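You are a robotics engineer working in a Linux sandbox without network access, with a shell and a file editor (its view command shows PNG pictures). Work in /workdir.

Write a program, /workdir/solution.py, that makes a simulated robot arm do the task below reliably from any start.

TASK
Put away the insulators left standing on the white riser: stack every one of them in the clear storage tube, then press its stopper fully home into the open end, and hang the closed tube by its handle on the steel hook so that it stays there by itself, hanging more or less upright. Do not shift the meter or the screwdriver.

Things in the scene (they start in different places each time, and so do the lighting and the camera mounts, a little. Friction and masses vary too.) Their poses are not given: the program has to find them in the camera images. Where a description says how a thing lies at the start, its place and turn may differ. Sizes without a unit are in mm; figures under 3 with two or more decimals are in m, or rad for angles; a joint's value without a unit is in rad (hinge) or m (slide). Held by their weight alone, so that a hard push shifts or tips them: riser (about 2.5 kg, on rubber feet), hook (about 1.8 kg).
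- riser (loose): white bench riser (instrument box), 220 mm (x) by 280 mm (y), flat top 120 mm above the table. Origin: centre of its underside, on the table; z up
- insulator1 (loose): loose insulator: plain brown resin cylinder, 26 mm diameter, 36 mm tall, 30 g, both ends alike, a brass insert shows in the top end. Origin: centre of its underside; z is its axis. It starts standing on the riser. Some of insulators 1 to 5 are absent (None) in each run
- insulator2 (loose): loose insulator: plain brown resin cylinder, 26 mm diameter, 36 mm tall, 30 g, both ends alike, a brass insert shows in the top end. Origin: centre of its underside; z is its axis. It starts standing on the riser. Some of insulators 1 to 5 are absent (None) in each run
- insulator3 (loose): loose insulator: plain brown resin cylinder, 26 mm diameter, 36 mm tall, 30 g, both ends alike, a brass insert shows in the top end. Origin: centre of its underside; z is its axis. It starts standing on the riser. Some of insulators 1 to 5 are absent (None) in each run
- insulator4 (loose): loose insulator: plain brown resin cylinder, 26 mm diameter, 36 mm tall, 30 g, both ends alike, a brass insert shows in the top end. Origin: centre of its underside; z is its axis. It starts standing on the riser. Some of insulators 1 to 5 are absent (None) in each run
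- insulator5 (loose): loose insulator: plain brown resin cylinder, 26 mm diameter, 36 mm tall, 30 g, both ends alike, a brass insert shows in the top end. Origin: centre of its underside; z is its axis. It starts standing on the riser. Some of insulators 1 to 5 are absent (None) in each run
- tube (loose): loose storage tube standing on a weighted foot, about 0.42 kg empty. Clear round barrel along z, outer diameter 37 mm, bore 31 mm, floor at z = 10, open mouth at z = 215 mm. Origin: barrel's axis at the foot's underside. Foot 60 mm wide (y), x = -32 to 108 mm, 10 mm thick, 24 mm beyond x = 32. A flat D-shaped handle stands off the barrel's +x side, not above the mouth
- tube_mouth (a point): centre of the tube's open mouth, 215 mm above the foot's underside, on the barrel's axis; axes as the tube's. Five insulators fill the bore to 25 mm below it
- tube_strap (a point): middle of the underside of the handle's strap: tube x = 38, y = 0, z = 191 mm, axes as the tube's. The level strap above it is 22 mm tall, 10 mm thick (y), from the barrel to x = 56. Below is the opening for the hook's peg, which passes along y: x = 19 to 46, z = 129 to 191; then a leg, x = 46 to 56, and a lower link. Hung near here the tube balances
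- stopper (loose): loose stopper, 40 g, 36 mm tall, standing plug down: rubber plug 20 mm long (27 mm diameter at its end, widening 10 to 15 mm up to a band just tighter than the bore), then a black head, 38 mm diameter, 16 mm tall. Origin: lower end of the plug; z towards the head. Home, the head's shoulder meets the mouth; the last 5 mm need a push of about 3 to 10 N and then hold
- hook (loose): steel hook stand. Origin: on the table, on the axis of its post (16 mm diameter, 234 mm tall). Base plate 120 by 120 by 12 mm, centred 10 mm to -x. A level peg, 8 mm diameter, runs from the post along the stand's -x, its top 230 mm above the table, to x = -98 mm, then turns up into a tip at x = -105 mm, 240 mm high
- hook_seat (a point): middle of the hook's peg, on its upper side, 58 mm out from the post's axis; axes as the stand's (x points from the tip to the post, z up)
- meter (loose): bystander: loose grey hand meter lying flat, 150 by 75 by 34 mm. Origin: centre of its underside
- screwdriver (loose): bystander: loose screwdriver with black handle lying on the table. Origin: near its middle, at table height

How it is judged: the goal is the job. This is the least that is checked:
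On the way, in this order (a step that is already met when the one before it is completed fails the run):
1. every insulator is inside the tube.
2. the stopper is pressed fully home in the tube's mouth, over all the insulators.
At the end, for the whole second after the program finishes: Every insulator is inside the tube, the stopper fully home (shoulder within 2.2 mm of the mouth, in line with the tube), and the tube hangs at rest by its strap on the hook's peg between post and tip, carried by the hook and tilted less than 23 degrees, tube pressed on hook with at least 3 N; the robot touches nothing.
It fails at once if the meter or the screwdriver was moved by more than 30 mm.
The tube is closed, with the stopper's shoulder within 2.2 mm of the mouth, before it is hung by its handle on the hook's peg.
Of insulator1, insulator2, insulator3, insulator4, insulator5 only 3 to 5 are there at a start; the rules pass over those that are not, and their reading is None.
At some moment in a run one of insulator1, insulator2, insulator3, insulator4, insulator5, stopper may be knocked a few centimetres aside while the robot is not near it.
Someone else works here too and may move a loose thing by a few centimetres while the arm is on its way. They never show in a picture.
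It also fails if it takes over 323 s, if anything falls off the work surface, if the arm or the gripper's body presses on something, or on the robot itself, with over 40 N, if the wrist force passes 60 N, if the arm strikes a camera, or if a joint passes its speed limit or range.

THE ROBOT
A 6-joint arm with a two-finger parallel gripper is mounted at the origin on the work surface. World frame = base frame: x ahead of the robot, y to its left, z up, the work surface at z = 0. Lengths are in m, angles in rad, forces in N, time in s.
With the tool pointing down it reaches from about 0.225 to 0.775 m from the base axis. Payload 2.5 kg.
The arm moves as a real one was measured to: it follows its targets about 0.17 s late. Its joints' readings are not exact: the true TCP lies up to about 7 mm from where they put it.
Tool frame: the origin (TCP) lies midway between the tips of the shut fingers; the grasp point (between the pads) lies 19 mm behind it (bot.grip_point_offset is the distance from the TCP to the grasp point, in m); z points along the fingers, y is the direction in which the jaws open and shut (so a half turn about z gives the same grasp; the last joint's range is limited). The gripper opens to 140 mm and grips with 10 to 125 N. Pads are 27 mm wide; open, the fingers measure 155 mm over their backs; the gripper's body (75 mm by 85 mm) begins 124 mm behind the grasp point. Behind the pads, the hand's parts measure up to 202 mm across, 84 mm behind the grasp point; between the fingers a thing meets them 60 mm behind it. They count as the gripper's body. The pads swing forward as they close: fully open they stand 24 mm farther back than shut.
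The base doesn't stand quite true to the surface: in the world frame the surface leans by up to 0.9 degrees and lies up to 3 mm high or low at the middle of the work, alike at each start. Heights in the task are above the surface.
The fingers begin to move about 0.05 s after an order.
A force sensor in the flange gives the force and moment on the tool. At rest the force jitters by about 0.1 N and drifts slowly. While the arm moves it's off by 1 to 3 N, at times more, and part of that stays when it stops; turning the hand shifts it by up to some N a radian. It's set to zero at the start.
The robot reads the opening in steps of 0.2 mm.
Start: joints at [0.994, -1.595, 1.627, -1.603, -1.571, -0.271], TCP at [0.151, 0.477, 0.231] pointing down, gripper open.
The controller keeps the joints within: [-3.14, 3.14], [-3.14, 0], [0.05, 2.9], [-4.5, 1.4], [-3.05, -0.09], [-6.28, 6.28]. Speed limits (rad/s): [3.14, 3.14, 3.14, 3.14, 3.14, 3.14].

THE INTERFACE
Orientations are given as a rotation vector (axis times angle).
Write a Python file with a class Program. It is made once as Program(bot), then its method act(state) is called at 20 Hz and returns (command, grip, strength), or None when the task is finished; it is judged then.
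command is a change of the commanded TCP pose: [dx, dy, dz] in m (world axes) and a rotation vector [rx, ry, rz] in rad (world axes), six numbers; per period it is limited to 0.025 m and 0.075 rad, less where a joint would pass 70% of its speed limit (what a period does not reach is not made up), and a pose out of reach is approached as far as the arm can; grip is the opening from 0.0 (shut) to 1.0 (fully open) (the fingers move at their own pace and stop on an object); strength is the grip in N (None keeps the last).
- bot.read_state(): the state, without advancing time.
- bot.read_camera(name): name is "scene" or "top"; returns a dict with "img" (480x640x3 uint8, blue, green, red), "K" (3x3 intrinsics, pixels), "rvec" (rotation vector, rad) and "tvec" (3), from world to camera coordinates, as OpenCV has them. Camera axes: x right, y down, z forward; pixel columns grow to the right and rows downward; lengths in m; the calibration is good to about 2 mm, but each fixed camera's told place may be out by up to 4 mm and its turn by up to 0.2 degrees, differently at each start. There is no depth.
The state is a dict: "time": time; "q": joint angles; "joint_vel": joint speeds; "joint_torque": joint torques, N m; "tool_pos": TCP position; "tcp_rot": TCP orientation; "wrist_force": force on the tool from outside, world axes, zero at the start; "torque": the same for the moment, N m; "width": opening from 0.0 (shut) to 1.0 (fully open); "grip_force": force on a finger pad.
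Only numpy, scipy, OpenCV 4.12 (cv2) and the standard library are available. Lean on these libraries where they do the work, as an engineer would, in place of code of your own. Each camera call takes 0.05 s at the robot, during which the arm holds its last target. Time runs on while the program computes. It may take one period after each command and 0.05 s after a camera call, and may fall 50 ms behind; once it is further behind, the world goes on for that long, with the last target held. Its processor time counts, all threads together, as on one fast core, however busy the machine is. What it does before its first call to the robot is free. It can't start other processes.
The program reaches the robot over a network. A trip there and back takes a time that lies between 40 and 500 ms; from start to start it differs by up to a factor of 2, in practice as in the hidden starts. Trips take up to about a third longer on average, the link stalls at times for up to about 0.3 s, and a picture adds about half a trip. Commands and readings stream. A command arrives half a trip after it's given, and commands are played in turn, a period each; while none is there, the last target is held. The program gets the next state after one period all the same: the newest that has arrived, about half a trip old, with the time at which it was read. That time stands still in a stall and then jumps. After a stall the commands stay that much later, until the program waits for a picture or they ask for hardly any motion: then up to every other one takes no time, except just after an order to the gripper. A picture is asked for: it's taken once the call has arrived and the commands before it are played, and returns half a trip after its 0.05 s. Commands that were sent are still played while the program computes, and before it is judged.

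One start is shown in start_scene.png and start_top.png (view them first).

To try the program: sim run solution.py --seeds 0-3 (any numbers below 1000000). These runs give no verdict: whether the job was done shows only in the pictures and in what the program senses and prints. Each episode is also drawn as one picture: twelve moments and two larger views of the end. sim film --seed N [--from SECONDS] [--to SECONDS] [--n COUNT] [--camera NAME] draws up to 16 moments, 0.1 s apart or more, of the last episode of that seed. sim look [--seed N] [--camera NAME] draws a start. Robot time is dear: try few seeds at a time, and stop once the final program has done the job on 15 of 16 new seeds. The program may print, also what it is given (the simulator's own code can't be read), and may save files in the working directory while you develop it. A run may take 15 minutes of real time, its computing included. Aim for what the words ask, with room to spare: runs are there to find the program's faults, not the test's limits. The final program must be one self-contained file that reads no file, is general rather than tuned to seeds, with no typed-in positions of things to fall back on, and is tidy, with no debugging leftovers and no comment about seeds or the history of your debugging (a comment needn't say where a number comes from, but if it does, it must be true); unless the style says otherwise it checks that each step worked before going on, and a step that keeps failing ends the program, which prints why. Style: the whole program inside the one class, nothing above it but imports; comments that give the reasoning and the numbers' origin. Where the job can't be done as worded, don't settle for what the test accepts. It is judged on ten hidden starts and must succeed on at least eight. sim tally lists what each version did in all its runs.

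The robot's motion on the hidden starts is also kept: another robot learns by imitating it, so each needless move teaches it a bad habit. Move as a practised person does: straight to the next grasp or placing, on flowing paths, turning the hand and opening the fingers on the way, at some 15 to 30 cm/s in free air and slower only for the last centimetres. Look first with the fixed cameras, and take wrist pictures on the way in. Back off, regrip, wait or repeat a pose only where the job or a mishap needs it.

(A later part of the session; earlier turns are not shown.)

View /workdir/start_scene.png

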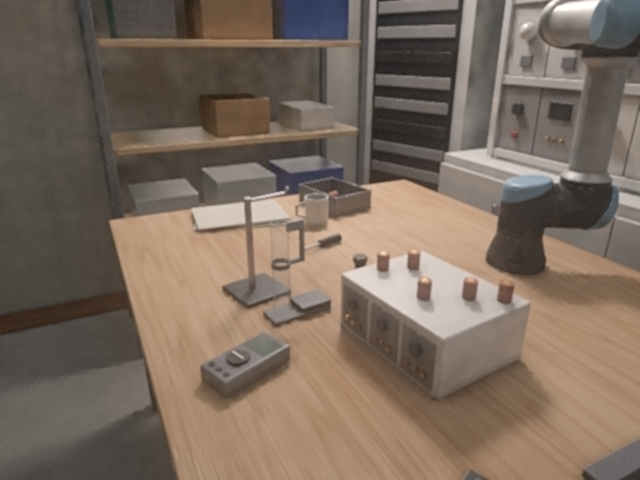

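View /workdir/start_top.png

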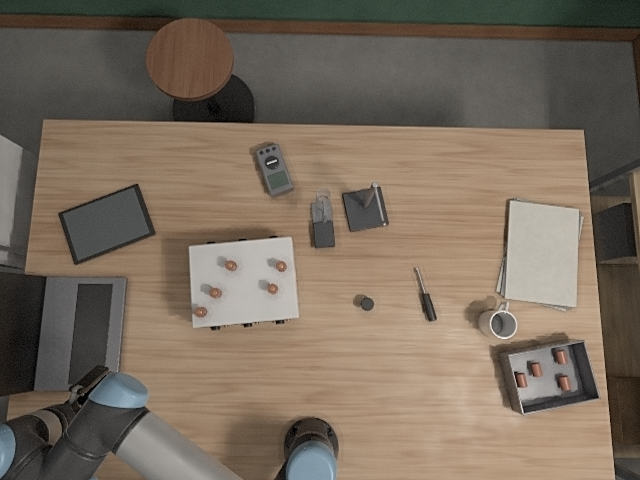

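```bash
cd /workdir; cat > solution.py <<'E'
import itertools
from collections import deque
from types import SimpleNamespace

import cv2
import numpy as np
from scipy.ndimage import uniform_filter1d
from scipy.spatial.transform import Rotation


class Program:
    """Fill the tube with the insulators, stopper it and hang it on the hook.

    The bore leaves an insulator 2.5 mm of play, while cameras and arm are each out by several
    mm. So every sighting (a wire model fitted to a picture's edges) feeds one Kalman filter that
    holds the things' places together with the cameras' and joints' errors, and the hand is aimed
    through that filter. The wrist force tells whether a thing went in, and which way it missed.

    All work is done in the frame of the table's surface. A thing's pose is (x, y, z, yaw); the
    hand's is (x, y, z, yaw, tilt), the tilt being about the jaws' axis. The job is a generator
    that yields one command per period.
    """

    class Failed(Exception):
        """The job can't go on."""

    class Mishap(Exception):
        """A step went wrong: stand back, look at everything afresh and try it again."""

    DT = 0.05
    # The surface in the world frame, alike at each start: its slopes along x and y and its height
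    # at the base, from a plane fitted to things triangulated by both cameras over 24 starts.
    SLOPE_X, SLOPE_Y, HEIGHT = 0.0080, -0.0094, -0.0073
    # Denavit-Hartenberg rows (d, a, alpha) of a UR5e, which match this arm's readings.
    DH = ((0.1625, 0, np.pi / 2), (0, -0.425, 0), (0, -0.3922, 0),
          (0.1333, 0, np.pi / 2), (0.0997, 0, -np.pi / 2), (0.0996, 0, 0))

    # Shapes in mm, from the task; the collar, the lower link and the riser's feet are read off
    # the pictures. A row (x0, x1, y0, y1, z0, z1, r, opaque) is a box whose outline is widened by
    # r: an upright cylinder if the outline is a point, a level rod if it is a line.
    SHAPES = {
        "riser": [(-110, 110, -140, 140, 4, 120, 0, 1)],
        "insulator": [(0, 0, 0, 0, 0, 36, 13, 1)],
        "stopper": [(0, 0, 0, 0, 20, 36, 19, 1), (0, 0, 0, 0, 0, 20, 14, 1)],
        "tube": [(-32, 108, -30, 30, 0, 10, 0, 1), (32, 108, -30, 30, 10, 24, 0, 1),
                 (18, 56, -5, 5, 191, 213, 0, 1), (46, 56, -5, 5, 129, 191, 0, 1),
                 (19, 56, -5, 5, 121, 129, 0, 1), (0, 0, 0, 0, 10, 215, 18.5, 0),
                 (0, 0, 0, 0, 121, 129, 19.5, 0)],
        "hook": [(-70, 50, -60, 60, 0, 12, 0, 1), (0, 0, 0, 0, 12, 234, 8, 1),
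                 (-98, -8, 0, 0, 222, 230, 4, 1), (-104, -104, 0, 0, 228, 240, 4, 1)],
    }
    RISER_TOP, MOUTH, FLOOR, INSULATOR, PLUG = 0.120, 0.215, 0.010, 0.036, 0.020
    STRAP, PEG_TOP, PEG_TIP, SEAT = 0.191, 0.230, -0.109, -0.058
    OPENING = 0.140

    # The part of the table that is searched: what the arm can reach ahead of it (x0, x1, y0, y1).
    AREA = (0.2, 0.85, -0.5, 0.6)
    # Filter state: a constant 1, each camera's shift and turn, the joints' offsets, a shift for
    # the rest of the arm's error, then x, y, z of each thing.
    CAMERA = {"top": 1, "scene": 7}
    JOINTS, ARM, FIRST_THING, SIZE = slice(13, 19), slice(19, 22), 22, 52

    SPEED, ACCEL, TURN_RATE = 0.28, 0.7, 1.3
    TRIES = 4

    def __init__(self, bot):
        self.bot = bot
        normal = np.array([-self.SLOPE_X, -self.SLOPE_Y, 1.0])
        self.lean = Rotation.align_vectors([normal], [[0, 0, 1]])[0].as_matrix()
        self.origin = np.array([0, 0, self.HEIGHT])
        self.shapes = {kind: np.array(rows) / 1000 for kind, rows in self.SHAPES.items()}

        # Spreads that go with the task's bounds: 4 mm and 0.2 degrees a camera, 7 mm at the TCP.
        camera = [0.0025] * 3 + [0.002] * 3
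        spread = np.zeros(self.SIZE)
        spread[1:self.FIRST_THING] = camera * 2 + [0.003] * 6 + [0.001] * 3
        self.x, self.P = np.eye(self.SIZE)[0], np.diag(spread ** 2)

        self.riser, self.tube, self.hook, self.stopper = (
            self.new_thing(kind, i) for i, kind in enumerate(("riser", "tube", "hook", "stopper")))
        self.insulators = []        # those still on the riser
        self.stowed, self.total, self.closed = 0, None, False
        self.held = self.grip_offset = None
        self.trim = np.zeros(3)     # what touching the rim has taught about the mouth's place
        self.clutter = None
        self.hand_seen = False

        self.wrench = deque(maxlen=12)
        self.sense(bot.read_state())
        self.sent = self.state["tool_pos"].copy(), Rotation.from_rotvec(self.state["tcp_rot"])
        x_axis = self.lean.T @ self.sent[1].as_matrix()[:, 0]
        self.pose = np.r_[self.tcp, np.arctan2(x_axis[1], x_axis[0]), 0]
        self.home = self.pose.copy()
        self.gap, self.strength = self.OPENING, 10
        flange = self.links(self.state["q"], 0)[-1]
        self.tool_length = np.linalg.norm(self.tcp - flange[:3, 3])
        self.script = self.job()

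    def act(self, state):
        self.sense(state)
        try:
            return next(self.script)
        except StopIteration:
            print("Done: %d insulators stowed, the tube closed and hung." % self.stowed)
        except self.Failed as why:
            print("Stopped:", why)
        return None

    def sense(self, state):
        self.state = state
        self.tcp = self.lean.T @ (state["tool_pos"] - self.origin)
        self.width = state["width"] * self.OPENING
        self.wrench.append(np.r_[state["wrist_force"] @ self.lean, state["torque"] @ self.lean])

    # ------------------------------------------------------------------ the job

    def job(self):
        self.survey()
        while self.insulators or self.held:
            yield from self.attempt("stowing an insulator", self.stow_insulator)
        yield from self.attempt("closing the tube", self.close_tube)
        yield from self.attempt("hanging the tube", self.hang_tube)

    def attempt(self, what, step):
        for tries_left in reversed(range(self.TRIES)):
            try:
                return (yield from step())
            except self.Mishap as why:
                if not tries_left:
                    raise self.Failed("%s keeps failing: %s" % (what, why))
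                print("Mishap in %s: %s" % (what, why))
            yield from self.stand_back()

    def stand_back(self):
        """Clear the cameras' view and find everything again."""
        try:
            yield from self.travel(self.home, gap=None if self.held else self.gap)
        except self.Mishap as why:
            raise self.Failed("could not stand back: %s" % why)
        yield from self.settle()
        self.survey()

    def stow_insulator(self):
        if not self.held:
            # Nearest the scene camera first, as it may hide the others, unless a neighbour stands
            # where a finger has to go.
            def order(thing):
                turn = abs(self.grasp(thing, 0.021, 0.050)[3] - self.facing_yaw())
                return turn + np.linalg.norm(self.place(thing)[:3] - self.eyes["scene"])
            # The tips take the top 15 mm, which leaves 21 mm free to enter the bore.
            yield from self.pick(min(self.insulators, key=order), 0.021, 0.050, 10)
        yield from self.enter_mouth(0.011)
        yield from self.release(0.042)
        self.stowed += 1

    def close_tube(self):
        if not self.held:
            # The tips end 5 mm above the head's shoulder, so they stay clear of mouth and strap.
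            yield from self.pick(self.stopper, 0.025, 0.064, 20)
        yield from self.enter_mouth(0.012)
        yield from self.press_home()
        yield from self.release(0.054)
        self.closed = True

    def pick(self, thing, height, gap, strength):
        """Take a standing insulator or the stopper, the finger tips `height` above its foot."""
        rows = self.shapes[thing.kind]
        above = np.array([0, 0, rows[:, 5].max() - height + 0.025, 0, 0])
        for _ in range(self.TRIES):
            yield from self.travel(self.grasp(thing, height, gap) + above, gap=gap)
            if not self.hand_seen:
                yield from self.settle()
            scene = self.look()
            self.check_stack(scene)
            if not self.hand_seen:
                self.sight_hand(scene)
            goal = self.grasp(thing, height, gap)
            if np.linalg.norm((goal - self.pose)[:2]) < 0.015:
                break
        else:
            raise self.Mishap("the %s keeps moving" % thing.kind)
        yield from self.lower_onto(goal)
        yield from self.grip(thing, 2 * rows[0, 6], strength)
        if thing is not self.stopper:
            self.insulators.remove(thing)

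    def enter_mouth(self, depth):
        """Carry the held thing to the tube and lower its end `depth` into the bore."""
        def over_mouth(height):
            return self.aim(self.grip_offset,
                            self.place(self.tube)[:3] + self.trim + [0, 0, self.MOUTH + height],
                            *self.pose[3:])

        misses = 0
        for _ in range(2 * self.TRIES):
            yield from self.travel(over_mouth(0.010))
            yield from self.settle()
            self.check_grip()
            free = self.mean_wrench(4)
            self.sight_load(self.look())
            if np.linalg.norm((over_mouth(0) - self.pose)[:2]) > 0.012:
                continue    # the tube was moved meanwhile
            # Slowly past the rim: the arm answers a touch only a quarter of a second later.
            path = [over_mouth(0.005), over_mouth(-depth)]
            if not (yield from self.feel(path, 0.022, 3.0)):
                return
            if over_mouth(0)[2] - self.tcp[2] > 0.008:
                return      # only the bore's wall, well past the rim
            yield from self.wait(0.5)
            load = self.mean_wrench(5) - free
            # The rim carries the end on the side to which it is off; the moment about the end
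            # shows that side.
            end = self.rotation(self.pose) @ (self.grip_offset @ self.x + [0, 0, self.tool_length])
            moment = load[3:] - np.cross(end, load[:3])
            side = np.array([-moment[1], moment[0], 0])
            self.trim -= 0.0028 * side / np.linalg.norm(side)
            self.loosen(self.held, [0, 0, 0.004])   # it may have slid up between the pads
            misses += 1
            print("The %s met the rim; correcting." % self.held.kind)
        self.trim[:] = 0
        raise self.Mishap("the %s does not go into the mouth" % self.held.kind)

    def press_home(self):
        """Push until the force is well beyond the 10 N the plug can need: the shoulder is down."""
        home = self.aim(self.grip_offset, self.place(self.tube)[:3] + [0, 0, self.MOUTH - self.PLUG],
                        *self.pose[3:])[2]
        goal = self.pose.copy()
        goal[2] = home - 0.004
        yield from self.feel([goal], 0.006, 14.0)
        yield from self.wait(0.2)
        if self.tcp[2] > home + 0.003:
            raise self.Mishap("the stopper jams %.0f mm short" % (1000 * (self.tcp[2] - home)))

    def hang_tube(self):
        if not self.held:
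            yield from self.take_tube()
        # The peg is threaded through the middle of the opening (x = 32.5). With the foot 68 mm up,
        # the hook's tip passes 19 mm under the strap, and the foot is above meter and screwdriver.
        for _ in range(self.TRIES):
            yaw = yield from self.carry_to_hook()
            yield from self.settle()
            self.check_grip()
            self.sight_load(self.look())
            front = self.at_peg(self.PEG_TIP - 0.025, 0.0325, 0.068, yaw)
            if np.linalg.norm((front - self.pose)[:2]) < 0.012:
                break
        else:
            raise self.Mishap("the hook keeps moving")
        seated = self.PEG_TOP - self.STRAP
        thread = [self.at_peg(self.PEG_TIP - 0.012, 0.0325, 0.068, yaw),
                  self.at_peg(self.SEAT, 0.0325, 0.068, yaw),
                  self.at_peg(self.SEAT, 0.036, seated + 0.006, yaw)]
        if (yield from self.feel(thread, 0.06, 5.0, settle=False)):
            yield from self.move([thread[0], front], 0.06)
            raise self.Mishap("the handle struck the hook")
        if not (yield from self.feel([self.at_peg(self.SEAT, 0.036, seated - 0.008, yaw)], 0.008, 2.5)):
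            yield from self.move(thread[::-1] + [front], 0.06)
            raise self.Mishap("the peg did not take the tube's weight")
        hung = np.r_[self.hand_point(self.pose, self.grip_offset) @ self.x, self.pose[3] + self.tube.turn]
        yield from self.release(0.034, 0.03)
        yield from self.move([self.pose + [0, 0, 0.08, 0, 0]], 0.15)
        yield from self.settle()
        yield from self.check_hanging(hung)

    def take_tube(self):
        """Grip the strap: it is flat, so it squares the tube up, and the weight hangs below it."""
        def on_strap():
            # The pads begin 10 mm from the stopper's head and end 6 mm above where the peg will be.
            tube = self.place(self.tube)
            point = tube[:3] + self.rz(tube[3]) @ [0.042, 0, self.STRAP + 0.006]
            return self.aim(self.fixed([0, 0, 0]), point, self.nearest_yaw(tube[3]), 0)

        for _ in range(self.TRIES):
            yield from self.travel(on_strap() + [0, 0, 0.042, 0, 0], gap=0.034)
            self.check_closed(self.look())
            goal = on_strap()
            if np.linalg.norm((goal - self.pose)[:2]) < 0.012:
                break
        else:
            raise self.Mishap("the tube keeps moving")
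        yield from self.lower_onto(goal)
        self.tube.turn = np.pi * round((self.tube.yaw - self.pose[3]) / np.pi)
        yield from self.grip(self.tube, 0.010, 60)

    def at_peg(self, along, across, lift, yaw):
        """The hand pose that has the peg's point x = `along` at the tube's x = `across`."""
        hook = self.place(self.hook)
        yaw = self.nearest_yaw(hook[3] + np.pi / 2, yaw)
        foot = (hook[:3] + self.rz(hook[3]) @ [along, 0, lift]
                - self.rz(yaw + self.tube.turn) @ [across, 0, 0])
        return self.aim(self.grip_offset, foot, yaw, 0)

    def carry_to_hook(self):
        """Bring the handle before the peg's tip by the shortest clear way; returns the yaw."""
        near = self.nearest_yaw(self.hook.yaw + np.pi / 2)
        options = []
        for yaw in near, near - np.pi * np.sign(near - self.pose[3]):
            goal = self.at_peg(self.PEG_TIP - 0.025, 0.0325, 0.068, yaw)
            rise = np.r_[self.pose[:2], goal[2]]
            for back, side, high, turning in itertools.product(
                    (0.02, 0.06, 0.11), (0, -0.06, 0.06, -0.13, 0.13), (0, 0.08),
                    ((0.15, 0.95), (0.5, 1.0))):
                via = goal[:3] + self.rz(self.hook.yaw) @ [-back, side, 0]
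                corners = [rise + [0, 0, high], via + [0, 0, high / 2]]
                options.append((corners, goal, 0.06, turning))
        path = self.best_path(options, self.gap)
        yield from self.follow(path, 0.2)
        return path[-1, 3]

    # ------------------------------------------------------------------ checks

    def check_grip(self):
        if self.width < self.held.width - 0.004:
            kind, self.held = self.held.kind, None
            raise self.Mishap("the %s slipped out of the hand" % kind)

    def check_stack(self, scene):
        """The last insulator let go must show, brown, at its place in the stack."""

    def check_closed(self, scene):
        """The stopper must sit on the mouth."""

    def check_hanging(self, hung, ):
        yield from self.wait(1.0)

    # ------------------------------------------------------------------ the hand

    def facing_yaw(self):
        """The yaw that has the jaws' axis across the scene camera's line of sight to the tube.

        The camera then sees the error along that axis. Along the line of sight, the pads take a
        thing as far off centre as the arm errs, which cancels if the yaw is kept until the tube.
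        """
        sight = self.eyes["scene"] - self.place(self.tube)[:3]
        return self.nearest_yaw(np.arctan2(sight[1], sight[0]))

    def nearest_yaw(self, yaw, to=None):
        to = self.pose[3] if to is None else to
        return to + (yaw - to + np.pi / 2) % np.pi - np.pi / 2

    def grasp(self, thing, height, gap):
        """The grasp nearest to the facing yaw, upright if possible, that leaves the hand room."""
        point = self.place(thing)[:3] + [0, 0, height]
        turns = np.radians([0, 15, -15, 30, -30, 45, -45, 60, -60, 75, -75, 90])
        options = np.array([np.r_[point, self.facing_yaw() + turn, tilt]
                            for tilt in (0, 0.25, -0.25) for turn in turns])
        others = [other for other in self.standing() if other is not thing]
        room = self.clearance(options, self.hand_spheres(gap), others)
        if thing is self.stopper and len(self.clutter):
            # Flat things on the table, such as the screwdriver, only matter to the finger tips.
            tips = point[:2] + np.array([self.rz(yaw)[:2, 1] * side * (gap / 2 + 0.004)
                                         for yaw in options[:, 3] for side in (-1, 1)])
            clutter = self.clutter[np.linalg.norm(self.clutter - point[:2], axis=1) < 0.08]
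            near = np.linalg.norm(tips[:, None] - clutter, axis=2).min(1, initial=1)
            room = np.minimum(room, near.reshape(-1, 2).min(1) - 0.004)
        enough = 0.012 if thing is self.stopper else 0.006
        best = options[np.argmax(np.minimum(room, enough))]
        return self.aim(self.fixed([0, 0, 0]), point, *best[3:])

    def lower_onto(self, goal):
        """Lower the open fingers around a thing, giving way if they land on it."""
        start = self.pose.copy()
        lined_up = goal + [0, 0, 0.6 * (start[2] - goal[2]), 0, 0]
        if (yield from self.feel([lined_up, goal], 0.07, 6.0)):
            yield from self.move([start], 0.1)
            raise self.Mishap("a finger landed on something")

    def grip(self, thing, width, strength):
        # The fingers shut at 25 cm/s by themselves, which could topple a thing met off centre.
        self.strength = strength
        while self.gap > width - 0.012:
            self.gap -= 0.004
            yield self.command(self.pose)
        self.gap = 0.0
        for _ in range(20):
            yield self.command(self.pose)
            if self.state["grip_force"] > 0.5 * strength or self.width < width - 0.005:
                break
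        if abs(self.width - width) > 0.004:
            found = self.width
            yield from self.release(width + 0.024)
            yield from self.move([self.pose + [0, 0, 0.045, 0, 0]], 0.1)
            raise self.Mishap("the fingers closed to %.0f mm on the %s" % (1000 * found, thing.kind))
        # The pads centre the thing between them; along and up them it stays where it stood.
        self.loosen(thing, [0.0004, 0.0004, 0.0002])
        R = self.rotation(self.pose)
        nominal = self.fixed(R.T @ (self.place(thing)[:3] - self.pose[:3]))
        self.grip_offset = nominal + R.T @ (self.point(thing) - self.hand_point(self.pose, nominal))
        self.grip_offset[1] = 0
        self.held, thing.width = thing, width

    def release(self, gap, speed=0.1):
        self.gap = self.width
        while self.gap < gap:
            self.gap = min(gap, self.gap + speed * self.DT)
            yield self.command(self.pose)
        for _ in range(20):
            if self.width > gap - 0.010:
                self.held = None
                return
            yield self.command(self.pose)
        raise self.Failed("the fingers do not open")

    @staticmethod
    def pad_setback(gap):
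        """The pads swing on 100 mm links: this curve has the task's 24 mm at 140 mm open."""
        return 0.1 * (0.99875 - np.sqrt(1 - (gap / 0.2 - 0.05) ** 2))

    def pad_shape(self, gap):
        inner, back = gap / 2, self.pad_setback(gap)
        return np.array([(-0.0135, 0.0135, y, y + 0.0075, back, back + 0.030, 0, 1)
                         for y in (inner, -inner - 0.0075)])

    def hand_spheres(self, gap):
        """Rows (x, y, z, radius) in the tool frame; sizes from the task and the pictures."""
        half = gap / 2
        rows = [(0, 0, -back, 0.044) for back in (0.18, 0.22, 0.26, 0.30, 0.345)]
        for side in -1, 1:
            rows += [(x, side * (half + 0.004), -back, 0.005)
                     for x in (-0.009, 0.009) for back in (0.005, 0.02, 0.035, 0.05)]
            rows += [(0, side * y, -back, 0.017) for y, back in
                     np.linspace((half + 0.016, 0.078), (0.050 + 0.15 * gap, 0.155), 5)]
            rows += [(0, side * 0.015, -0.16, 0.038), (0, side * 0.015, -0.12, 0.02)]
        return np.array(rows)

    def load_spheres(self):
        """The held thing as spheres in the tool frame."""
        if self.held is self.tube:
            rows = [(0, 0, z, 0.02) for z in np.linspace(0.03, 0.215, 9)]
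            rows += [(x, 0, z, 0.008) for x in (0.03, 0.05) for z in np.linspace(0.125, 0.205, 6)]
            rows += [(x, y, 0.012, 0.013) for x in np.linspace(-0.023, 0.099, 6) for y in (-0.021, 0.021)]
            rows = np.array(rows)
            rows[:, :3] = rows[:, :3] @ self.rz(self.tube.turn).T
        else:
            radius = self.held.width / 2
            rows = np.array([(0.7 * radius * np.cos(a), 0.7 * radius * np.sin(a), z, 0.005)
                             for a in np.arange(6) * np.pi / 3 for z in (0.005, 0.025)])
        upright = self.rotation([0, 0, 0, 0, self.pose[4]])
        rows[:, :3] = rows[:, :3] @ upright + self.grip_offset @ self.x
        return rows

    # ------------------------------------------------------------------ motion

    @staticmethod
    def rz(angle):
        c, s = np.cos(angle), np.sin(angle)
        return np.array([[c, -s, 0], [s, c, 0], [0, 0, 1]])

    @staticmethod
    def rotation(pose):
        angles = np.asarray(pose, float)[..., 3:5]
        return Rotation.from_euler("ZY", angles).as_matrix() * [1, -1, -1]

    def command(self, pose):
        position = self.lean @ pose[:3] + self.origin
        rotation = Rotation.from_matrix(self.lean @ self.rotation(pose))
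        change = np.r_[position - self.sent[0], (rotation * self.sent[1].inv()).as_rotvec()]
        self.pose, self.sent = pose.copy(), (position, rotation)
        return change, max(self.gap, 0) / self.OPENING, self.strength

    def wait(self, seconds):
        for _ in range(round(seconds / self.DT)):
            yield self.command(self.pose)

    def arrived(self):
        return np.linalg.norm(self.tcp - self.pose[:3]) < 0.002

    def settle(self):
        """Let the arm catch up; the reading is old, so the arm is by then closer than it says."""
        for _ in range(40):
            if self.arrived():
                return
            yield self.command(self.pose)
        raise self.Failed("the arm does not reach its target")

    def mean_wrench(self, count):
        return np.mean(list(self.wrench)[-count:], axis=0)

    @staticmethod
    def rounded(points, radius):
        """Evenly spaced samples of a polyline whose corners are cut by parabolas."""
        points = np.array(points)
        points = points[np.r_[True, np.linalg.norm(np.diff(points, axis=0), axis=1) > 1e-6]]
        pieces, t = [points[:1]], np.linspace(0, 1, 16)[:, None]
        for i in range(1, len(points) - 1):
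            ends = []
            for j in i - 1, i + 1:
                leg = points[j] - points[i]
                share = 1 if j in (0, len(points) - 1) else 0.5
                ends.append(points[i] + leg * min(share, radius / np.linalg.norm(leg)))
            pieces.append((1 - t) ** 2 * ends[0] + 2 * t * (1 - t) * points[i] + t ** 2 * ends[1])
        curve = np.vstack(pieces + [points[-1:]])
        s = np.r_[0, np.cumsum(np.linalg.norm(np.diff(curve, axis=0), axis=1))]
        return np.column_stack([np.interp(np.linspace(0, s[-1], 81), s, c) for c in curve.T])

    def path(self, corners, goal, radius=0.03, turning=(0, 1)):
        """From here round the corners to the goal, turning the hand over a share of the way."""
        xyz = self.rounded([self.pose[:3], *corners, goal[:3]], radius)
        u = np.interp(np.linspace(0, 1, len(xyz)), turning, (0, 1))[:, None]
        return np.c_[xyz, self.pose[3:] + (goal - self.pose)[3:] * u * u * (3 - 2 * u)]

    def steps(self, path):
        """A path's steps in metres, with turning weighted so that it keeps within its own rate."""
        return np.diff(path, axis=0) * ([1] * 3 + [self.SPEED / self.TURN_RATE] * 2)

    def timed(self, path, speed):
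        """One pose per period, within the speed and the acceleration, from rest to rest."""
        steps = self.steps(path)
        ds = np.linalg.norm(steps, axis=1) + 1e-9
        bend = np.linalg.norm(np.diff(steps / ds[:, None], axis=0), axis=1) / ds[1:]
        limit = np.r_[0, np.minimum(speed ** 2, 1.5 * self.ACCEL / (bend + 1e-9)), 0]
        s = np.r_[0, np.cumsum(ds)]
        v = np.sqrt((limit + 2 * self.ACCEL * np.abs(s[:, None] - s)).min(1))
        t = np.r_[0, np.cumsum(2 * ds / (v[1:] + v[:-1]))]
        ticks = np.linspace(0, t[-1], int(np.ceil(t[-1] / self.DT)) + 1)
        poses = np.column_stack([np.interp(ticks, t, c) for c in path.T])
        return uniform_filter1d(np.vstack([poses, poses[-1]]), 3, axis=0, mode="nearest", origin=-1)[:-1]

    def move(self, poses, speed):
        for pose in self.timed(self.path([p[:3] for p in poses[:-1]], poses[-1]), speed):
            yield self.command(pose)

    def feel(self, poses, speed, limit, settle=True):
        """Move until the force changes by `limit`; returns whether it did."""
        path = self.path([p[:3] for p in poses[:-1]], poses[-1])
        free = self.mean_wrench(4)[:3]
        ticks = list(self.timed(path, speed))
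        for i in range(len(ticks) + 30 * settle):
            if np.linalg.norm(self.wrench[-1][:3] - free) > limit:
                # The target runs ahead of the arm: take that lead back.
                ahead = self.pose[:3] - self.tcp
                yield self.command(self.pose - np.r_[0.6 * ahead, 0, 0])
                return True
            if i >= len(ticks) and self.arrived():
                break
            yield self.command(ticks[min(i, len(ticks) - 1)])
        return False

    def follow(self, path, speed, gap=None):
        """Run a path through free air, setting the fingers on the way."""
        ticks, first_gap = self.timed(path, speed), self.gap
        for i, pose in enumerate(ticks):
            # The sensor's own error is a few N and changes slowly; a jump of 12 N is a collision.
            if np.linalg.norm((self.wrench[-1] - self.wrench[0])[:3]) > 12 and i >= self.wrench.maxlen:
                for back in ticks[max(i - 14, 0):max(i - 5, 0)][::-1]:
                    yield from self.move([back], self.SPEED)
                raise self.Mishap("the hand bumped into something")
            if gap is not None:
                self.gap = np.interp(i / len(ticks), (0.4, 0.8), (first_gap, gap))
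            yield self.command(pose)

    def travel(self, goal, gap=None):
        """Go in one arc to a pose that is to be left and reached along the vertical."""
        options = [([self.pose[:3] + [0, 0, up], goal[:3] + [0, 0, down]], goal, radius, (0.1, 0.85))
                   for up, down, radius in itertools.product(
                       *self.arc_heights(goal), (0.1, 0.03))]
        widest = self.held.width if self.held else max(self.gap, gap)
        yield from self.follow(self.best_path(options, widest), self.SPEED, gap)

    def arc_heights(self, goal):
        """Heights above the start and above the goal that an arc's corners may have."""
        if np.linalg.norm((goal - self.pose)[:2]) < 0.012:
            return [0], [0]
        level = max(goal[2], self.pose[2])
        return [[h for h in (0.015, 0.06) if z + h < level] + [level - z + h for h in (0.015, 0.04, 0.08)]
                for z in (self.pose[2], goal[2])]

    def best_path(self, options, gap):
        """The shortest of the paths that keep 12 mm clear, or else the one that comes nearest."""
        spheres = self.hand_spheres(gap)
        if self.held:
            spheres = np.vstack([spheres, self.load_spheres()])
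        things = self.standing()

        def length(option):
            corners, goal = option[:2]
            legs = np.diff([self.pose[:3], *corners, goal[:3]], axis=0)
            return (np.linalg.norm(legs, axis=1).sum() + 0.1 * abs(goal[3] - self.pose[3])
                    - 0.2 * option[2])

        best, best_spare = None, -np.inf
        for option in sorted(options, key=length):
            path = self.path(*option)
            probes = path[::3]
            room = self.clearance(np.vstack([probes, path[-1]]), spheres, things)
            # The ends are as close to things as they must be; the room has to grow from there.
            needed = np.minimum.reduce([np.full(len(probes), 0.012)] + [
                room[i] - 0.002 + 0.15 * np.linalg.norm(probes[:, :2] - path[i, :2], axis=1)
                for i in (0, -1)])
            spare = (room[:-1] - needed).min()
            if spare > best_spare:
                best, best_spare = path, spare
            if spare >= 0:
                break
        return best

    def clearance(self, poses, spheres, things):
        """For each hand pose, the least distance from the spheres to the things."""
        centres = spheres[:, :3] @ self.rotation(poses).transpose(0, 2, 1) + poses[:, None, :3]
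        least = np.full(centres.shape[:2], np.inf)
        for thing in things:
            pose, rows = self.place(thing), self.shapes[thing.kind]
            if thing is self.tube and self.closed:
                rows = np.vstack([rows, self.shapes["stopper"][0] + np.array([0, 0, 0, 0, 1, 1, 0, 0])
                                  * (self.MOUTH - self.PLUG)])
            x, y, z = np.moveaxis((centres - pose[:3]) @ self.rz(pose[3]), -1, 0)
            for x0, x1, y0, y1, z0, z1, radius, _ in rows:
                beside = np.hypot(x - np.clip(x, x0, x1), y - np.clip(y, y0, y1)) - radius
                over = np.maximum(z0 - z, z - z1)
                inside = np.minimum(np.maximum(beside, over), 0)
                least = np.minimum(least, np.hypot(beside.clip(0), over.clip(0)) + inside)
        return (least - spheres[:, 3]).min(1)

    # ------------------------------------------------------------------ the arm and the filter

    def links(self, q, tool_length):
        """The frames of the base and the six links, the last one moved out to the TCP."""
        frame = np.eye(4)
        frame[:3, :3], frame[:3, 3] = self.lean.T @ self.rz(np.pi), -self.lean.T @ self.origin
        frames = [frame]
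        for angle, (d, a, alpha) in zip(q, self.DH):
            c, s, ca, sa = np.cos(angle), np.sin(angle), np.cos(alpha), np.sin(alpha)
            frames.append(frames[-1] @ [[c, -s * ca, s * sa, a * c], [s, c * ca, -c * sa, a * s],
                                        [0, sa, ca, d], [0, 0, 0, 1]])
        frames[-1][:3, 3] += tool_length * frames[-1][:3, 2]
        return np.array(frames)

    def links_at(self, pose):
        """The links' frames with the hand at a pose (the last joint's angle does not matter)."""
        q, pointing = self.state["q"].copy(), self.rotation(pose)[:, 2]
        for _ in range(12):
            frames = self.links(q, self.tool_length)
            error = np.r_[pose[:3] - frames[6, :3, 3], np.cross(frames[6, :3, 2], pointing)]
            if np.linalg.norm(error) < 0.005:
                break
            axes = frames[:6, :3, 2]
            jacobian = np.c_[np.cross(axes, frames[6, :3, 3] - frames[:6, :3, 3]), axes].T
            q += np.linalg.solve(jacobian, error).clip(-0.4, 0.4)
        return frames

    # A point that depends on the filter's state x is kept as a matrix A; its estimate is A @ x.

    def fixed(self, point):
        A = np.zeros((3, self.SIZE))
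        A[:, 0] = point
        return A

    def point(self, thing):
        return np.eye(self.SIZE)[thing.slot]

    def hand_point(self, pose, local):
        """Where a point of the tool frame truly is when the arm reads `pose`."""
        frames = self.links_at(pose)
        A = self.rotation(pose) @ local + self.fixed(pose[:3])
        A[:, self.JOINTS] += np.cross(frames[:6, :3, 2], A @ self.x - frames[:6, :3, 3]).T
        A[:, self.ARM] += np.eye(3)
        return A

    def aim(self, local, point, yaw, tilt):
        """The pose to command so that a point of the tool frame truly comes to `point`."""
        pose = np.r_[point, yaw, tilt]
        pose[:3] -= self.rotation(pose) @ local @ self.x
        pose[:3] -= self.hand_point(pose, local) @ self.x - point
        return pose

    def apparent(self, view, A):
        """Where a point seems to be for a camera that is not quite where it is said to be."""
        A, i = A.copy(), self.CAMERA[view.name]
        A[:, i + 3:i + 6] += np.cross(np.eye(3), A @ self.x - view.eye).T
        A[:, i:i + 3] += np.eye(3)
        return A

    def update(self, view, A, seen, noise):
        """Kalman step on the two directions across the camera's line of sight."""
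        across = self.across(view, seen)
        H = across @ self.apparent(view, A)
        gain = self.P @ H.T @ np.linalg.inv(H @ self.P @ H.T + np.diag(np.broadcast_to(noise, 2) ** 2))
        self.x = self.x + gain @ (across @ seen - H @ self.x)
        self.P = self.P - gain @ H @ self.P

    @staticmethod
    def across(view, point):
        sight = (point - view.eye) / np.linalg.norm(point - view.eye)
        right = np.cross(view.R[1], sight)
        right /= np.linalg.norm(right)
        return np.array([right, np.cross(sight, right)])

    def new_thing(self, kind, number):
        first = self.FIRST_THING + 3 * number
        return SimpleNamespace(kind=kind, slot=slice(first, first + 3), yaw=0.0, seen={})

    def place(self, thing):
        return np.r_[self.x[thing.slot], thing.yaw]

    def loosen(self, thing, spread):
        self.P[thing.slot, thing.slot] += np.diag(np.square(spread))

    def standing(self):
        """The things that stand about, neither in the hand nor in the tube."""
        things = [self.riser, self.tube, self.hook] + self.insulators
        things += [] if self.closed else [self.stopper]
        return [thing for thing in things if thing is not self.held and self.x[thing.slot].any()]

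    # ------------------------------------------------------------------ fitting wire models

    def picture(self, name):
        shot = self.bot.read_camera(name)
        R = cv2.Rodrigues(shot["rvec"])[0]
        t, R = R @ self.origin + shot["tvec"], R @ self.lean
        image = cv2.GaussianBlur(shot["img"].astype(np.float32), (0, 0), 0.6)
        # The arm as spheres, generous enough for its housings, to know what it hides.
        joints = self.links_at(self.pose)[1:6, :3, 3]
        arm = np.vstack([np.linspace(a, b, 9) for a, b in zip(joints, joints[1:])])
        hand = self.hand_spheres(self.width)
        hand[:, :3] = hand[:, :3] @ self.rotation(self.pose).T + self.pose[:3]
        return SimpleNamespace(
            name=name, image=image, K=shot["K"], R=R, t=t, eye=-R.T @ t,
            gradient=[cv2.Scharr(image, -1, *order, scale=1 / 32) for order in ((1, 0), (0, 1))],
            robot=np.vstack([np.c_[arm, np.full(len(arm), 0.07)], hand]))

    @staticmethod
    def project(view, points):
        pixels = points @ (view.K @ view.R).T + view.K @ view.t
        return (pixels[..., :2] / pixels[..., 2:]).astype(np.float32)

    @staticmethod
    def blocked(points, eye, rows, grow):
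        """Whether a shape's opaque parts lie between each point and the eye (in its own frame)."""
        rows = rows[rows[:, 7] > 0]
        widen = np.outer(rows[:, 6] * 0.7, [1, 1, 0]) + grow
        ray = (eye - points)[:, None] + 1e-12
        a = (rows[:, 0:6:2] - widen - points[:, None]) / ray
        b = (rows[:, 1:6:2] + widen - points[:, None]) / ray
        return (np.minimum(a, b).max(2).clip(0) < np.maximum(a, b).min(2)).any(1)

    def wires(self, rows, eye):
        """Short pieces (n, 2, 3) of the edges that a shape shows to an eye in its own frame."""
        lines, pieces = [], []
        for x0, x1, y0, y1, z0, z1, radius, _ in rows:
            if radius == 0:
                corners = np.array(list(itertools.product((x0, x1), (y0, y1), (z0, z1))))
                lines += [corners[[i, i | bit]] for i in range(8) for bit in (1, 2, 4) if not i & bit]
            elif x0 < x1:
                axis = np.array([[x0, y0, z0 + radius], [x1, y1, z0 + radius]])
                out = np.cross(axis[1] - axis[0], eye - axis[0])
                lines += [axis + side * radius * out / np.linalg.norm(out) for side in (-1, 1)]
            else:
                angles = np.arctan2(eye[1], eye[0]) + np.linspace(-0.5, 1.5, 13) * np.pi
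                ring = radius * np.c_[np.cos(angles), np.sin(angles), 0 * angles]
                lines += [ring[i] + [[x0, y0, z0], [x0, y0, z1]] for i in (0, 6)]
                chords = np.stack([ring[:-1], ring[1:]], 1) * 1.025   # a chord cuts inside its arc
                pieces += [chords + [x0, y0, z1], chords[:6] + [x0, y0, z0]]
        for a, b in lines:
            length = np.linalg.norm(b - a)
            count = int(np.clip(round(length / 0.012), 1, 14))
            points = a + (b - a) * (np.arange(count + 1) / count)[:, None]
            pieces.append(np.stack([points[:-1], points[1:]], 1))
        pieces = np.concatenate(pieces)
        return pieces[~self.blocked(pieces.mean(1), eye, rows, -0.0003)]

    def visible(self, view, rows, pose, thing=None, robot=True):
        """A shape's wires that nothing else hides, and the share of them that this is."""
        R = self.rz(pose[3])
        wires = self.wires(rows, (view.eye - pose[:3]) @ R)
        points = wires.mean(1) @ R.T + pose[:3]
        hidden = np.zeros(len(wires), bool)
        for other in self.standing():
            beneath = other is self.riser and pose[2] > self.RISER_TOP / 2
            if other is not thing and not beneath:
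                at = self.place(other)
                R = self.rz(at[3])
                hidden |= self.blocked((points - at[:3]) @ R, (view.eye - at[:3]) @ R,
                                       self.shapes[other.kind], 0.003)
        if robot:
            rays, centres = points - view.eye, view.robot[:, :3] - view.eye
            reach = np.linalg.norm(rays, axis=1)[:, None]
            along = (rays / reach) @ centres.T
            off = (centres ** 2).sum(1) - along ** 2
            hidden |= ((off < (view.robot[:, 3] + 0.005) ** 2) & (along < reach)).any(1)
        return wires[~hidden], 1 - hidden.mean()

    def contrast(self, view, wires, poses, fine=True):
        """For each pose and wire: the picture's edge strength along it, and its length in pixels.

        The strength saturates, so that many faint edges (the clear barrel's) outvote a bold one.
        """
        poses = np.atleast_2d(poses)
        c, s = np.cos(poses[:, 3])[:, None, None], np.sin(poses[:, 3])[:, None, None]
        x, y, z = np.moveaxis(wires, -1, 0)
        ends = self.project(view, np.stack([c * x - s * y, s * x + c * y, z + 0 * c], -1)
                            + poses[:, None, None, :3])
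        run = ends[:, :, 1] - ends[:, :, 0]
        length = np.hypot(run[..., 0], run[..., 1]) + 1e-6
        u, v = (run[..., i:i + 1] / length[..., None] for i in (0, 1))
        spots = [ends[:, :, 0] + run * share for share in ((0.25, 0.75) if fine else (0.5,))]
        mode = cv2.INTER_CUBIC if fine else cv2.INTER_LINEAR
        gx, gy = (sum(cv2.remap(g, spot, None, mode) for spot in spots) / len(spots)
                  for g in view.gradient)
        normal, along = (np.sqrt(np.einsum("ijk,ijk->ij", g, g)) for g in (gx * v - gy * u, gx * u + gy * v))
        return np.log1p(np.maximum(normal - along, 0) / 8), length

    def score(self, view, wires, poses, fine=True):
        strength, length = self.contrast(view, wires, poses, fine)
        return (strength * length).sum(1) / length.sum(1)

    def fit(self, view, wires, pose, reach, turn=0.0, rounds=4):
        """Slide a wire model across the line of sight, and turn it, to where it fits best."""
        axes = np.c_[self.across(view, pose[:3]), [0, 0]] * 0.0015
        count = int(np.ceil(reach / 0.0015))
        ranges = [range(-count, count + 1)] * 2
        if turn:
            axes = np.vstack([axes, [0, 0, 0, turn / 2]])
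            ranges.append(range(-2, 3))
        for i in range(rounds):
            poses = pose + np.array(list(itertools.product(*ranges))) @ axes
            scores = self.score(view, wires, poses, fine=i > 0)
            pose, axes, ranges = poses[scores.argmax()], axes * 0.55, [(-1, 0, 1)] * len(axes)
        return pose, scores.max()

    def sight(self, view, rows, A, yaw, noise, thing=None, turn=0.0, robot=True):
        """Fit a shape near where the filter expects it, and tell the filter. None if hidden."""
        seems = self.apparent(view, A)
        pose = np.r_[seems @ self.x, yaw]
        wires, share = self.visible(view, rows, pose, thing, robot)
        if share < 0.35:
            return None
        H = self.across(view, pose[:3]) @ seems
        reach = np.clip(3 * np.sqrt(np.diag(H @ self.P @ H.T).max()), 0.003, 0.016)
        pose, score = self.fit(view, wires, pose, reach, turn, rounds=6)
        self.update(view, A, pose[:3], np.array(noise) / share)
        return pose, score

    def sight_hand(self, scene):
        pads = self.hand_point(self.pose, self.fixed([0, 0, 0]))
        self.sight(scene, self.pad_shape(self.width), pads, self.pose[3], 0.0008, robot=False)
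        self.hand_seen = True

    def sight_load(self, scene):
        yaw = self.pose[3] + (self.tube.turn if self.held is self.tube else 0)
        self.sight(scene, self.shapes[self.held.kind], self.hand_point(self.pose, self.grip_offset),
                   yaw, (0.0005, 0.0008), robot=False)

    def register(self, thing, pose, views, spread=0.004):
        """Put a thing into the filter afresh, from a rough pose and the views that show it."""
        self.x[thing.slot], thing.yaw, thing.seen = pose[:3], pose[3], {}
        self.P[thing.slot], self.P[:, thing.slot] = 0, 0
        self.loosen(thing, [0.02, 0.02, 0.0004])
        for view in views:
            self.measure(thing, view)

    def measure(self, thing, view):
        turn = {"riser": 0.02, "tube": 0.04, "hook": 0.04}.get(thing.kind, 0) * (not thing.seen)
        noise = 0.0012 if thing is self.riser else 0.0007
        found = self.sight(view, self.shapes[thing.kind], self.point(thing), thing.yaw, noise, thing, turn)
        if found:
            thing.yaw, thing.seen[view.name] = found[0][3], (view, found[0])

    # ------------------------------------------------------------------ finding things

    def survey(self):
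        """Find everything, with the arm out of the way."""
        top, scene = views = self.picture("top"), self.picture("scene")
        self.eyes = {view.name: view.eye for view in views}
        self.insulators = []
        for thing in self.standing():
            self.x[thing.slot] = 0

        # The riser comes first: it can't be mistaken, and it ties the two cameras together.
        plan = self.plan(top, self.RISER_TOP, 0.008)
        white = self.not_wood(plan) * (plan[..., 0] > 1.1 * np.median(plan[..., 0]))
        self.choose(self.riser, views, self.match(white, 0.008, (0.11, 0.14), 0, np.pi, 1))
        mask = self.not_wood(self.plan(top, 0.015, 0.005))
        self.choose(self.hook, views, [
            pose + np.r_[self.rz(pose[3] + turn) @ [0.010, 0, 0], turn]
            for pose in self.match(mask, 0.005, (0.06, 0.06), 0, np.pi / 2, 1)
            for turn in np.arange(4) * np.pi / 2])
        if self.held is not self.tube:
            self.choose(self.tube, views, [
                pose + np.r_[self.rz(pose[3] + turn) @ [-0.038, 0, 0], turn]
                for pose in self.match(mask, 0.005, (0.07, 0.03), 0, np.pi, 2) for turn in (0, np.pi)])
        if not self.closed and self.held is not self.stopper:
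            self.find_stopper(views)
        self.find_insulators(views)

    def plan(self, view, height, cell):
        """The picture laid out on a level plane; columns run along x and rows along y."""
        x, y = np.meshgrid(np.arange(*self.AREA[:2], cell), np.arange(*self.AREA[2:], cell))
        pixels = self.project(view, np.stack([x, y, np.full_like(x, height)], -1))
        return cv2.remap(view.image, pixels, None, cv2.INTER_LINEAR)

    @staticmethod
    def warmth(image):
        """Red over blue as a share of the brightness, which a shadow leaves much as it is."""
        return (image[..., 2] - image[..., 0]) / (image.sum(-1) + 20)

    def not_wood(self, plan):
        """From 0 to 1: how much greyer or darker a spot is than the table, which fills the plan."""
        warmth, light = self.warmth(plan), plan.sum(-1)
        grey = (0.8 - warmth / np.median(warmth)) / 0.3
        dark = (0.5 - light / np.median(light)) / 0.12
        return np.maximum(grey, dark).clip(0, 1)

    def match(self, mask, cell, half, radius, period, count):
        """The best poses for an outline that is filled in the mask and has a free border."""
        size = int((np.hypot(*half) + radius + 0.016) / cell)
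        grid = np.stack(np.meshgrid(*[np.arange(-size, size + 1) * cell] * 2), -1)
        angles = np.arange(0, period, 0.12)
        scores = []
        for angle in angles:
            out = np.linalg.norm((np.abs(grid @ self.rz(angle)[:2, :2]) - half).clip(0), axis=-1) - radius
            inside, border = out <= 0, (out > 0.002) & (out < 0.016)
            scores.append(cv2.filter2D(mask, -1, inside / inside.sum() - border / border.sum()))
        best, poses = np.max(scores, axis=0), []
        for _ in range(count):
            row, column = np.unravel_index(best.argmax(), best.shape)
            angle = angles[np.argmax([score[row, column] for score in scores])]
            poses.append(np.array([self.AREA[0] + column * cell, self.AREA[2] + row * cell, 0, angle]))
            cv2.circle(best, (int(column), int(row)), int(0.035 / cell), -1, -1)
        return poses

    def choose(self, thing, views, guesses):
        """Register a thing at the guess whose wires fit both pictures best."""
        top, scene = views
        rows, results = self.shapes[thing.kind], []
        for guess in guesses:
            wires, share = self.visible(top, rows, guess, thing)
            if share < 0.35:
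                continue
            pose, score = self.fit(top, wires, guess, 0.0045, 0.08, rounds=3)
            pose = self.on_level(top, pose, 0)
            seems = np.r_[self.apparent(scene, self.fixed(pose[:3])) @ self.x, pose[3]]
            wires, share = self.visible(scene, rows, seems, thing)
            if len(guesses) > 1 and share > 0.2:
                score += self.fit(scene, wires, seems, 0.004, rounds=1)[1]
            results.append((score, pose))
        score, pose = max(results, key=lambda result: result[0], default=(0, None))
        if score < 0.5:
            raise self.Failed("the %s is not to be seen" % thing.kind)
        self.register(thing, pose, views)

    def on_level(self, view, pose, height):
        """The true pose, standing at a given height, of a thing that seems to be at `pose`."""
        point = 2 * pose[:3] - self.apparent(view, self.fixed(pose[:3])) @ self.x
        ray = point - view.eye
        return np.r_[point + ray * (height - point[2]) / ray[2], pose[3]]

    def find_stopper(self, views):
        """The stopper's head is the one dark disc with an edge all the way round."""
        top, cell = views[0], 0.003
        mask = self.not_wood(self.plan(top, 0.03, cell))
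        results = []
        for guess in self.match(mask, cell, (0, 0), 0.019, 0.1, 5):
            wires = self.wires(self.shapes["stopper"], top.eye - guess[:3])[:12]
            pose = self.fit(top, wires, guess, 0.004)[0]
            results.append((np.percentile(self.contrast(top, wires, pose)[0], 20), pose))
        score, pose = max(results, key=lambda result: result[0])
        if score < 0.5:
            raise self.Failed("the stopper is not to be seen")
        self.register(self.stopper, self.on_level(top, pose, 0), views)
        spots = np.argwhere(mask > 0.8)[:, ::-1] * cell + self.AREA[::2]
        self.clutter = spots[np.linalg.norm(spots - pose[:2], axis=1) > 0.028]

    def find_insulators(self, views):
        """Brown spots on the riser's white top; those in the tray are none of this job's."""
        top, cell, riser = views[0], 0.003, self.place(self.riser)
        warmth = self.warmth(self.plan(top, self.RISER_TOP, cell))
        corners = np.array([[-1, -1], [1, -1], [1, 1], [-1, 1]]) * [0.104, 0.134]
        centre = top.seen_riser = self.on_level(top, riser, 0)
        corners = corners @ self.rz(riser[3])[:2, :2].T + self.riser.seen["top"][1][:2]
        outline = np.round((corners - self.AREA[::2]) / cell).astype(np.int32)
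        on_riser = cv2.fillConvexPoly(np.zeros(warmth.shape, np.uint8), outline, 1) > 0
        brown = (warmth > np.median(warmth[on_riser]) + 0.07) & on_riser
        brown = cv2.morphologyEx(brown.astype(np.uint8), cv2.MORPH_OPEN, np.ones((4, 4)))
        _, _, stats, centres = cv2.connectedComponentsWithStats(brown)
        spots = centres[1:][stats[1:, cv2.CC_STAT_AREA] >= 20] * cell + self.AREA[::2]
        if self.total is None:
            self.total = len(spots)
        in_hand = self.held is not None and self.held.kind == "insulator"
        if not 3 <= self.total <= 5 or len(spots) + self.stowed + in_hand != self.total:
            raise self.Failed("%d insulators stand on the riser and %d are stowed; that is not all "
                              "of them" % (len(spots), self.stowed))
        free = [self.new_thing("insulator", number) for number in range(4, 10)]
        free = [thing for thing in free if not (in_hand and thing.slot == self.held.slot)]
        for thing, spot in zip(free, spots):
            # The spot is the middle of the outline, which lies half way up the insulator.
            pose = self.on_level(top, np.r_[spot, self.RISER_TOP, 0], self.RISER_TOP + self.INSULATOR / 2)
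            pose[2] = self.RISER_TOP
            self.insulators.append(thing)
            self.register(thing, pose, views[:1])
        for thing in self.insulators:
            self.measure(thing, views[1])

    # ------------------------------------------------------------------ keeping track

    def look(self):
        """See whether things still stand where they did, and follow those that don't.

        The scene camera comes first, as the arm hides much from the top one, and every picture
        makes the arm wait.
        """
        scene = self.picture("scene")
        doubtful = [thing for thing in self.standing() if not self.unmoved(thing, scene)]
        return scene

    def unmoved(self, thing, view):
        return True
E
cat > off.py <<'E'
import pickle,time,sys,numpy as np,cv2
from solution import Program
cv2.setNumThreads(1)
np.set_printoptions(precision=1,suppress=True,linewidth=200)
class Bot:
    def __init__(s,d): s.d=d
    def read_state(s): return s.d['st']
    def read_camera(s,n): return s.d[n]
class P(Program):
    def update(s,view,A,seen,noise):
        a=s.across(view,seen); s.inn.append(a@(seen-s.apparent(view,A)@s.x)*1e3 if view.name=='scene' else None); super().update(view,A,seen,noise)
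if __name__=='__main__':
  O=pickle.load(open('O.pkl','rb'))
  for k in range(24):
    d=pickle.load(open('d/%03d.pkl'%k,'rb')); p=P(Bot(d)); p.inn=[]; t=time.process_time()
    try: p.survey()
    except p.Failed as e: print(k,e); continue
    print(k,round(time.process_time()-t,2),len(p.insulators),len(O[k]['ins']),[round(np.degrees((t.yaw-O[k][t.kind][3]+np.pi)%(2*np.pi)-np.pi),1).item() for t in(p.tube,p.hook)],p.place(p.stopper)[:2]*1e3,*[i for i in p.inn if i is not None])
  print(p.tool_length,p.links(d['st']['q'],p.tool_length)[-1][:3,3]*1e3,p.tcp*1e3)
E
OMP_NUM_THREADS=1 python3 off.py
```

```text
0 5.14 5 5 [-1.6, 0.5] [ 525.1 -127.4] [-6.7 -0.5] [0.7 0.4] [2.7 2.8] [-2.  1.] [-1.  1.] [-2.8  0.8] [-0.9 -0.6] [1.4 0.4] [-0.3 -0.4]
1 3.32 5 5 [-0.7, 0.2] [ 510.3 -229. ] [ 6.3 -5.7] [-1.4 -0.2] [-0.1  2.1] [ 0.8 -2.9] [ 0.4 -1.3] [-0.2 -1. ] [0.5 0.1] [-0.  -0.7] [ 0.1 -0.7]
2 3.57 5 5 [1.1, 0.6] [ 470.9 -162.5] [-0.   0.9] [-0.8 -0.2] [ 1.7 -0.6] [0.5 0.1] [ 1.3 -0.1] [0.5 0.3] [-0.  -0.3] [0.2 0.6]
3 2.96 5 5 [0.1, 1.1] [ 447.7 -319.9] [5.7 2.9] [1.4 2. ] [ 1.5 -1.2] [ 0.6 -0.9] [-0.  -1.6] [-0.4 -0.3] [-1.  -1.1] [ 0.6 -0.6] [-1.1 -0.8]
4 3.3 5 5 [-1.9, 0.2] [ 427.2 -133.1] [0.2 0.1] [-4.9  2.6] [ 0.  -1.6] [-0.1 -2.6] [ 1.1 -0.4] [ 0.9 -1.7] [ 0.9 -0.3] [0.8 0.8] [ 0.5 -0. ]
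5 5.68 5 5 [0.1, 0.4] [ 459.5 -165.4] [-2.7 -0.4] [-3.2 -1.8] [-1.1 -0.5] [0.4 1.6] [ 1.7 -0.5] [ 2.5 -0.3] [ 0.8 -0.5] [ 0.8 -0.7] [ 0.2 -0.9]
6 3.4 4 4 [-0.6, 0.5] [ 445.3 -325.1] [ 1.8 -0. ] [-0.1 -1.4] [2.1 0.6] [ 0.7 -1. ] [-2.6 -0.1] [-0.  -0.4] [ 0.1 -0.2] [-0.2  0.4]
7 the stopper is not to be seen
8 2.98 3 3 [0.0, 0.9] [ 339.7 -362.3] [5.5 0.3] [ 0.1 -1.4] [0.3 0.3] [1.  1.1] [3.2 0.3] [ 0.5 -1.3] [ 0.4 -0.5]
9 2.75 4 4 [0.4, 0.7] [ 332.5 -290.3] [-0.5  0.1] [ 0.4 -1.4] [-0.3  1.3] [-1.8 -1.8] [2.  1.1] [2.  0.8] [-1.7 -1.3] [-0.5 -0.2]
10 2.98 3 3 [-0.5, 0.2] [ 397.2 -200.5] [1.4 3.6] [-1.2 -1.7] [ 2.5 -1.2] [-1.1 -1.2] [0.2 0.5] [ 0.9 -1.1] [ 0.2 -0.5]
11 3.03 5 5 [-0.4, 0.1] [ 345.4 -313.8] [-3.8  0.1] [-1.6 -1.1] [-0.3  2.1] [-1.1 -3.4] [-0.3  0.9] [-0.4 -0. ] [ 0.7 -1.1] [ 0.6 -0.3] [ 0.2 -0.6]
12 3.09 4 4 [-3.3, 0.6] [ 405.5 -174.7] [-2.7  1.1] [ 1.5 -2. ] [4.4 1.6] [-1.2 -0.5] [-0.9  0.2] [ 1.3 -0.3] [0.1 1.4] [0.5 0.2]
13 3.1 3 3 [-0.5, 0.9] [ 357.4 -281.5] [ 3.9 -1.1] [-0.5 -4.2] [0.9 1. ] [0.5 0.7] [-0.2 -1. ] [-0.  -0.5] [ 0.6 -0.8]
14 2.94 3 3 [0.2, 1.1] [ 394.  -211.6] [-4.   2.8] [5.7 3.3] [-0.4 -4.6] [-3.9 -0.2] [-1.9 -1.7] [ 0.1 -1.5] [-0.3 -1.6]
15 3.01 3 3 [-0.1, 0.1] [ 340.7 -294. ] [-2.2  0.9] [7.1 1. ] [-1.  -0.1] [ 0.1 -2.5] [-0.5 -0.1] [-0.9 -0.1] [-0.9 -0.7]
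16 3.06 5 5 [0.4, -0.7] [ 474.8 -206. ] [2.3 5.9] [-2.4  4.3] [ 1.8 -1.2] [-0.  -1.9] [ 0.7 -0.1] [0.9 0.6] [-0.1 -0.4] [-0.8  0.3] [-0.3 -0.1]
17 2.43 4 4 [-0.8, -0.8] [ 348.2 -315.6] [-8.1  2. ] [-3.7 -3.5] [-0.2 -0.2] [0.7 0.1] [ 0.6 -1.1] [-0.8  0.5] [0.3 0.1] [0.1 0.2]
18 2.81 5 5 [-0.3, 0.9] [ 404.  -350.1] [1.3 2.2] [ 1.1 -0.5] [1.6 0.8] [ 1.  -0.9] [0.5 1. ] [-0.3  0.2] [ 0.2 -0.1] [-1.1  0.5] [-0.4 -0. ]
19 2.44 4 4 [-0.8, 0.3] [ 454.7 -343.4] [ 1.5 -2.5] [-1.  -1.6] [-6.1 -3.5] [5.7 4.5] [1.1 0.1] [ 2.4 -0. ] [0.8 1.6] [0.1 2.6]
20 2.5 3 3 [-2.5, 0.8] [ 480.3 -361.9] [ 1.8 -3.2] [-0.9 -0.7] [-0.1 -2.5] [ 1.3 -1.7] [ 0.5 -1.3] [ 0.7 -1. ] [ 0.3 -1.3]
21 2.44 5 5 [0.2, 0.3] [ 523.9 -195.4] [-0.  -1.5] [0.2 1.6] [ 2.2 -2.8] [-1.5 -0.5] [-0.3  0.2] [-0.4 -0.5] [0.7 0.4] [-0.6 -0.8] [ 0.1 -0.4]
22 2.42 5 5 [-4.0, -0.2] [ 359.3 -272.7] [ 6.  -0.1] [3.2 0.2] [2.5 0.1] [-4. -1.] [-0.6 -0.7] [-0.2  0.9] [-1.   0.8] [ 0.2 -0.3] [-0.3  0.2]
23 2.68 5 5 [-0.3, 0.7] [ 427.5 -215.6] [2.7 1.2] [-0.6  1.7] [ 3.1 -0.8] [ 1.3 -0.4] [ 0.4 -0.7] [ 1.9 -0.6] [-0.1 -1.2] [-0.7 -0.5] [-1.  -0.9]
0.2437604834959086 [153.  474.1 241.7] [152.4 474.6 241.8]
```

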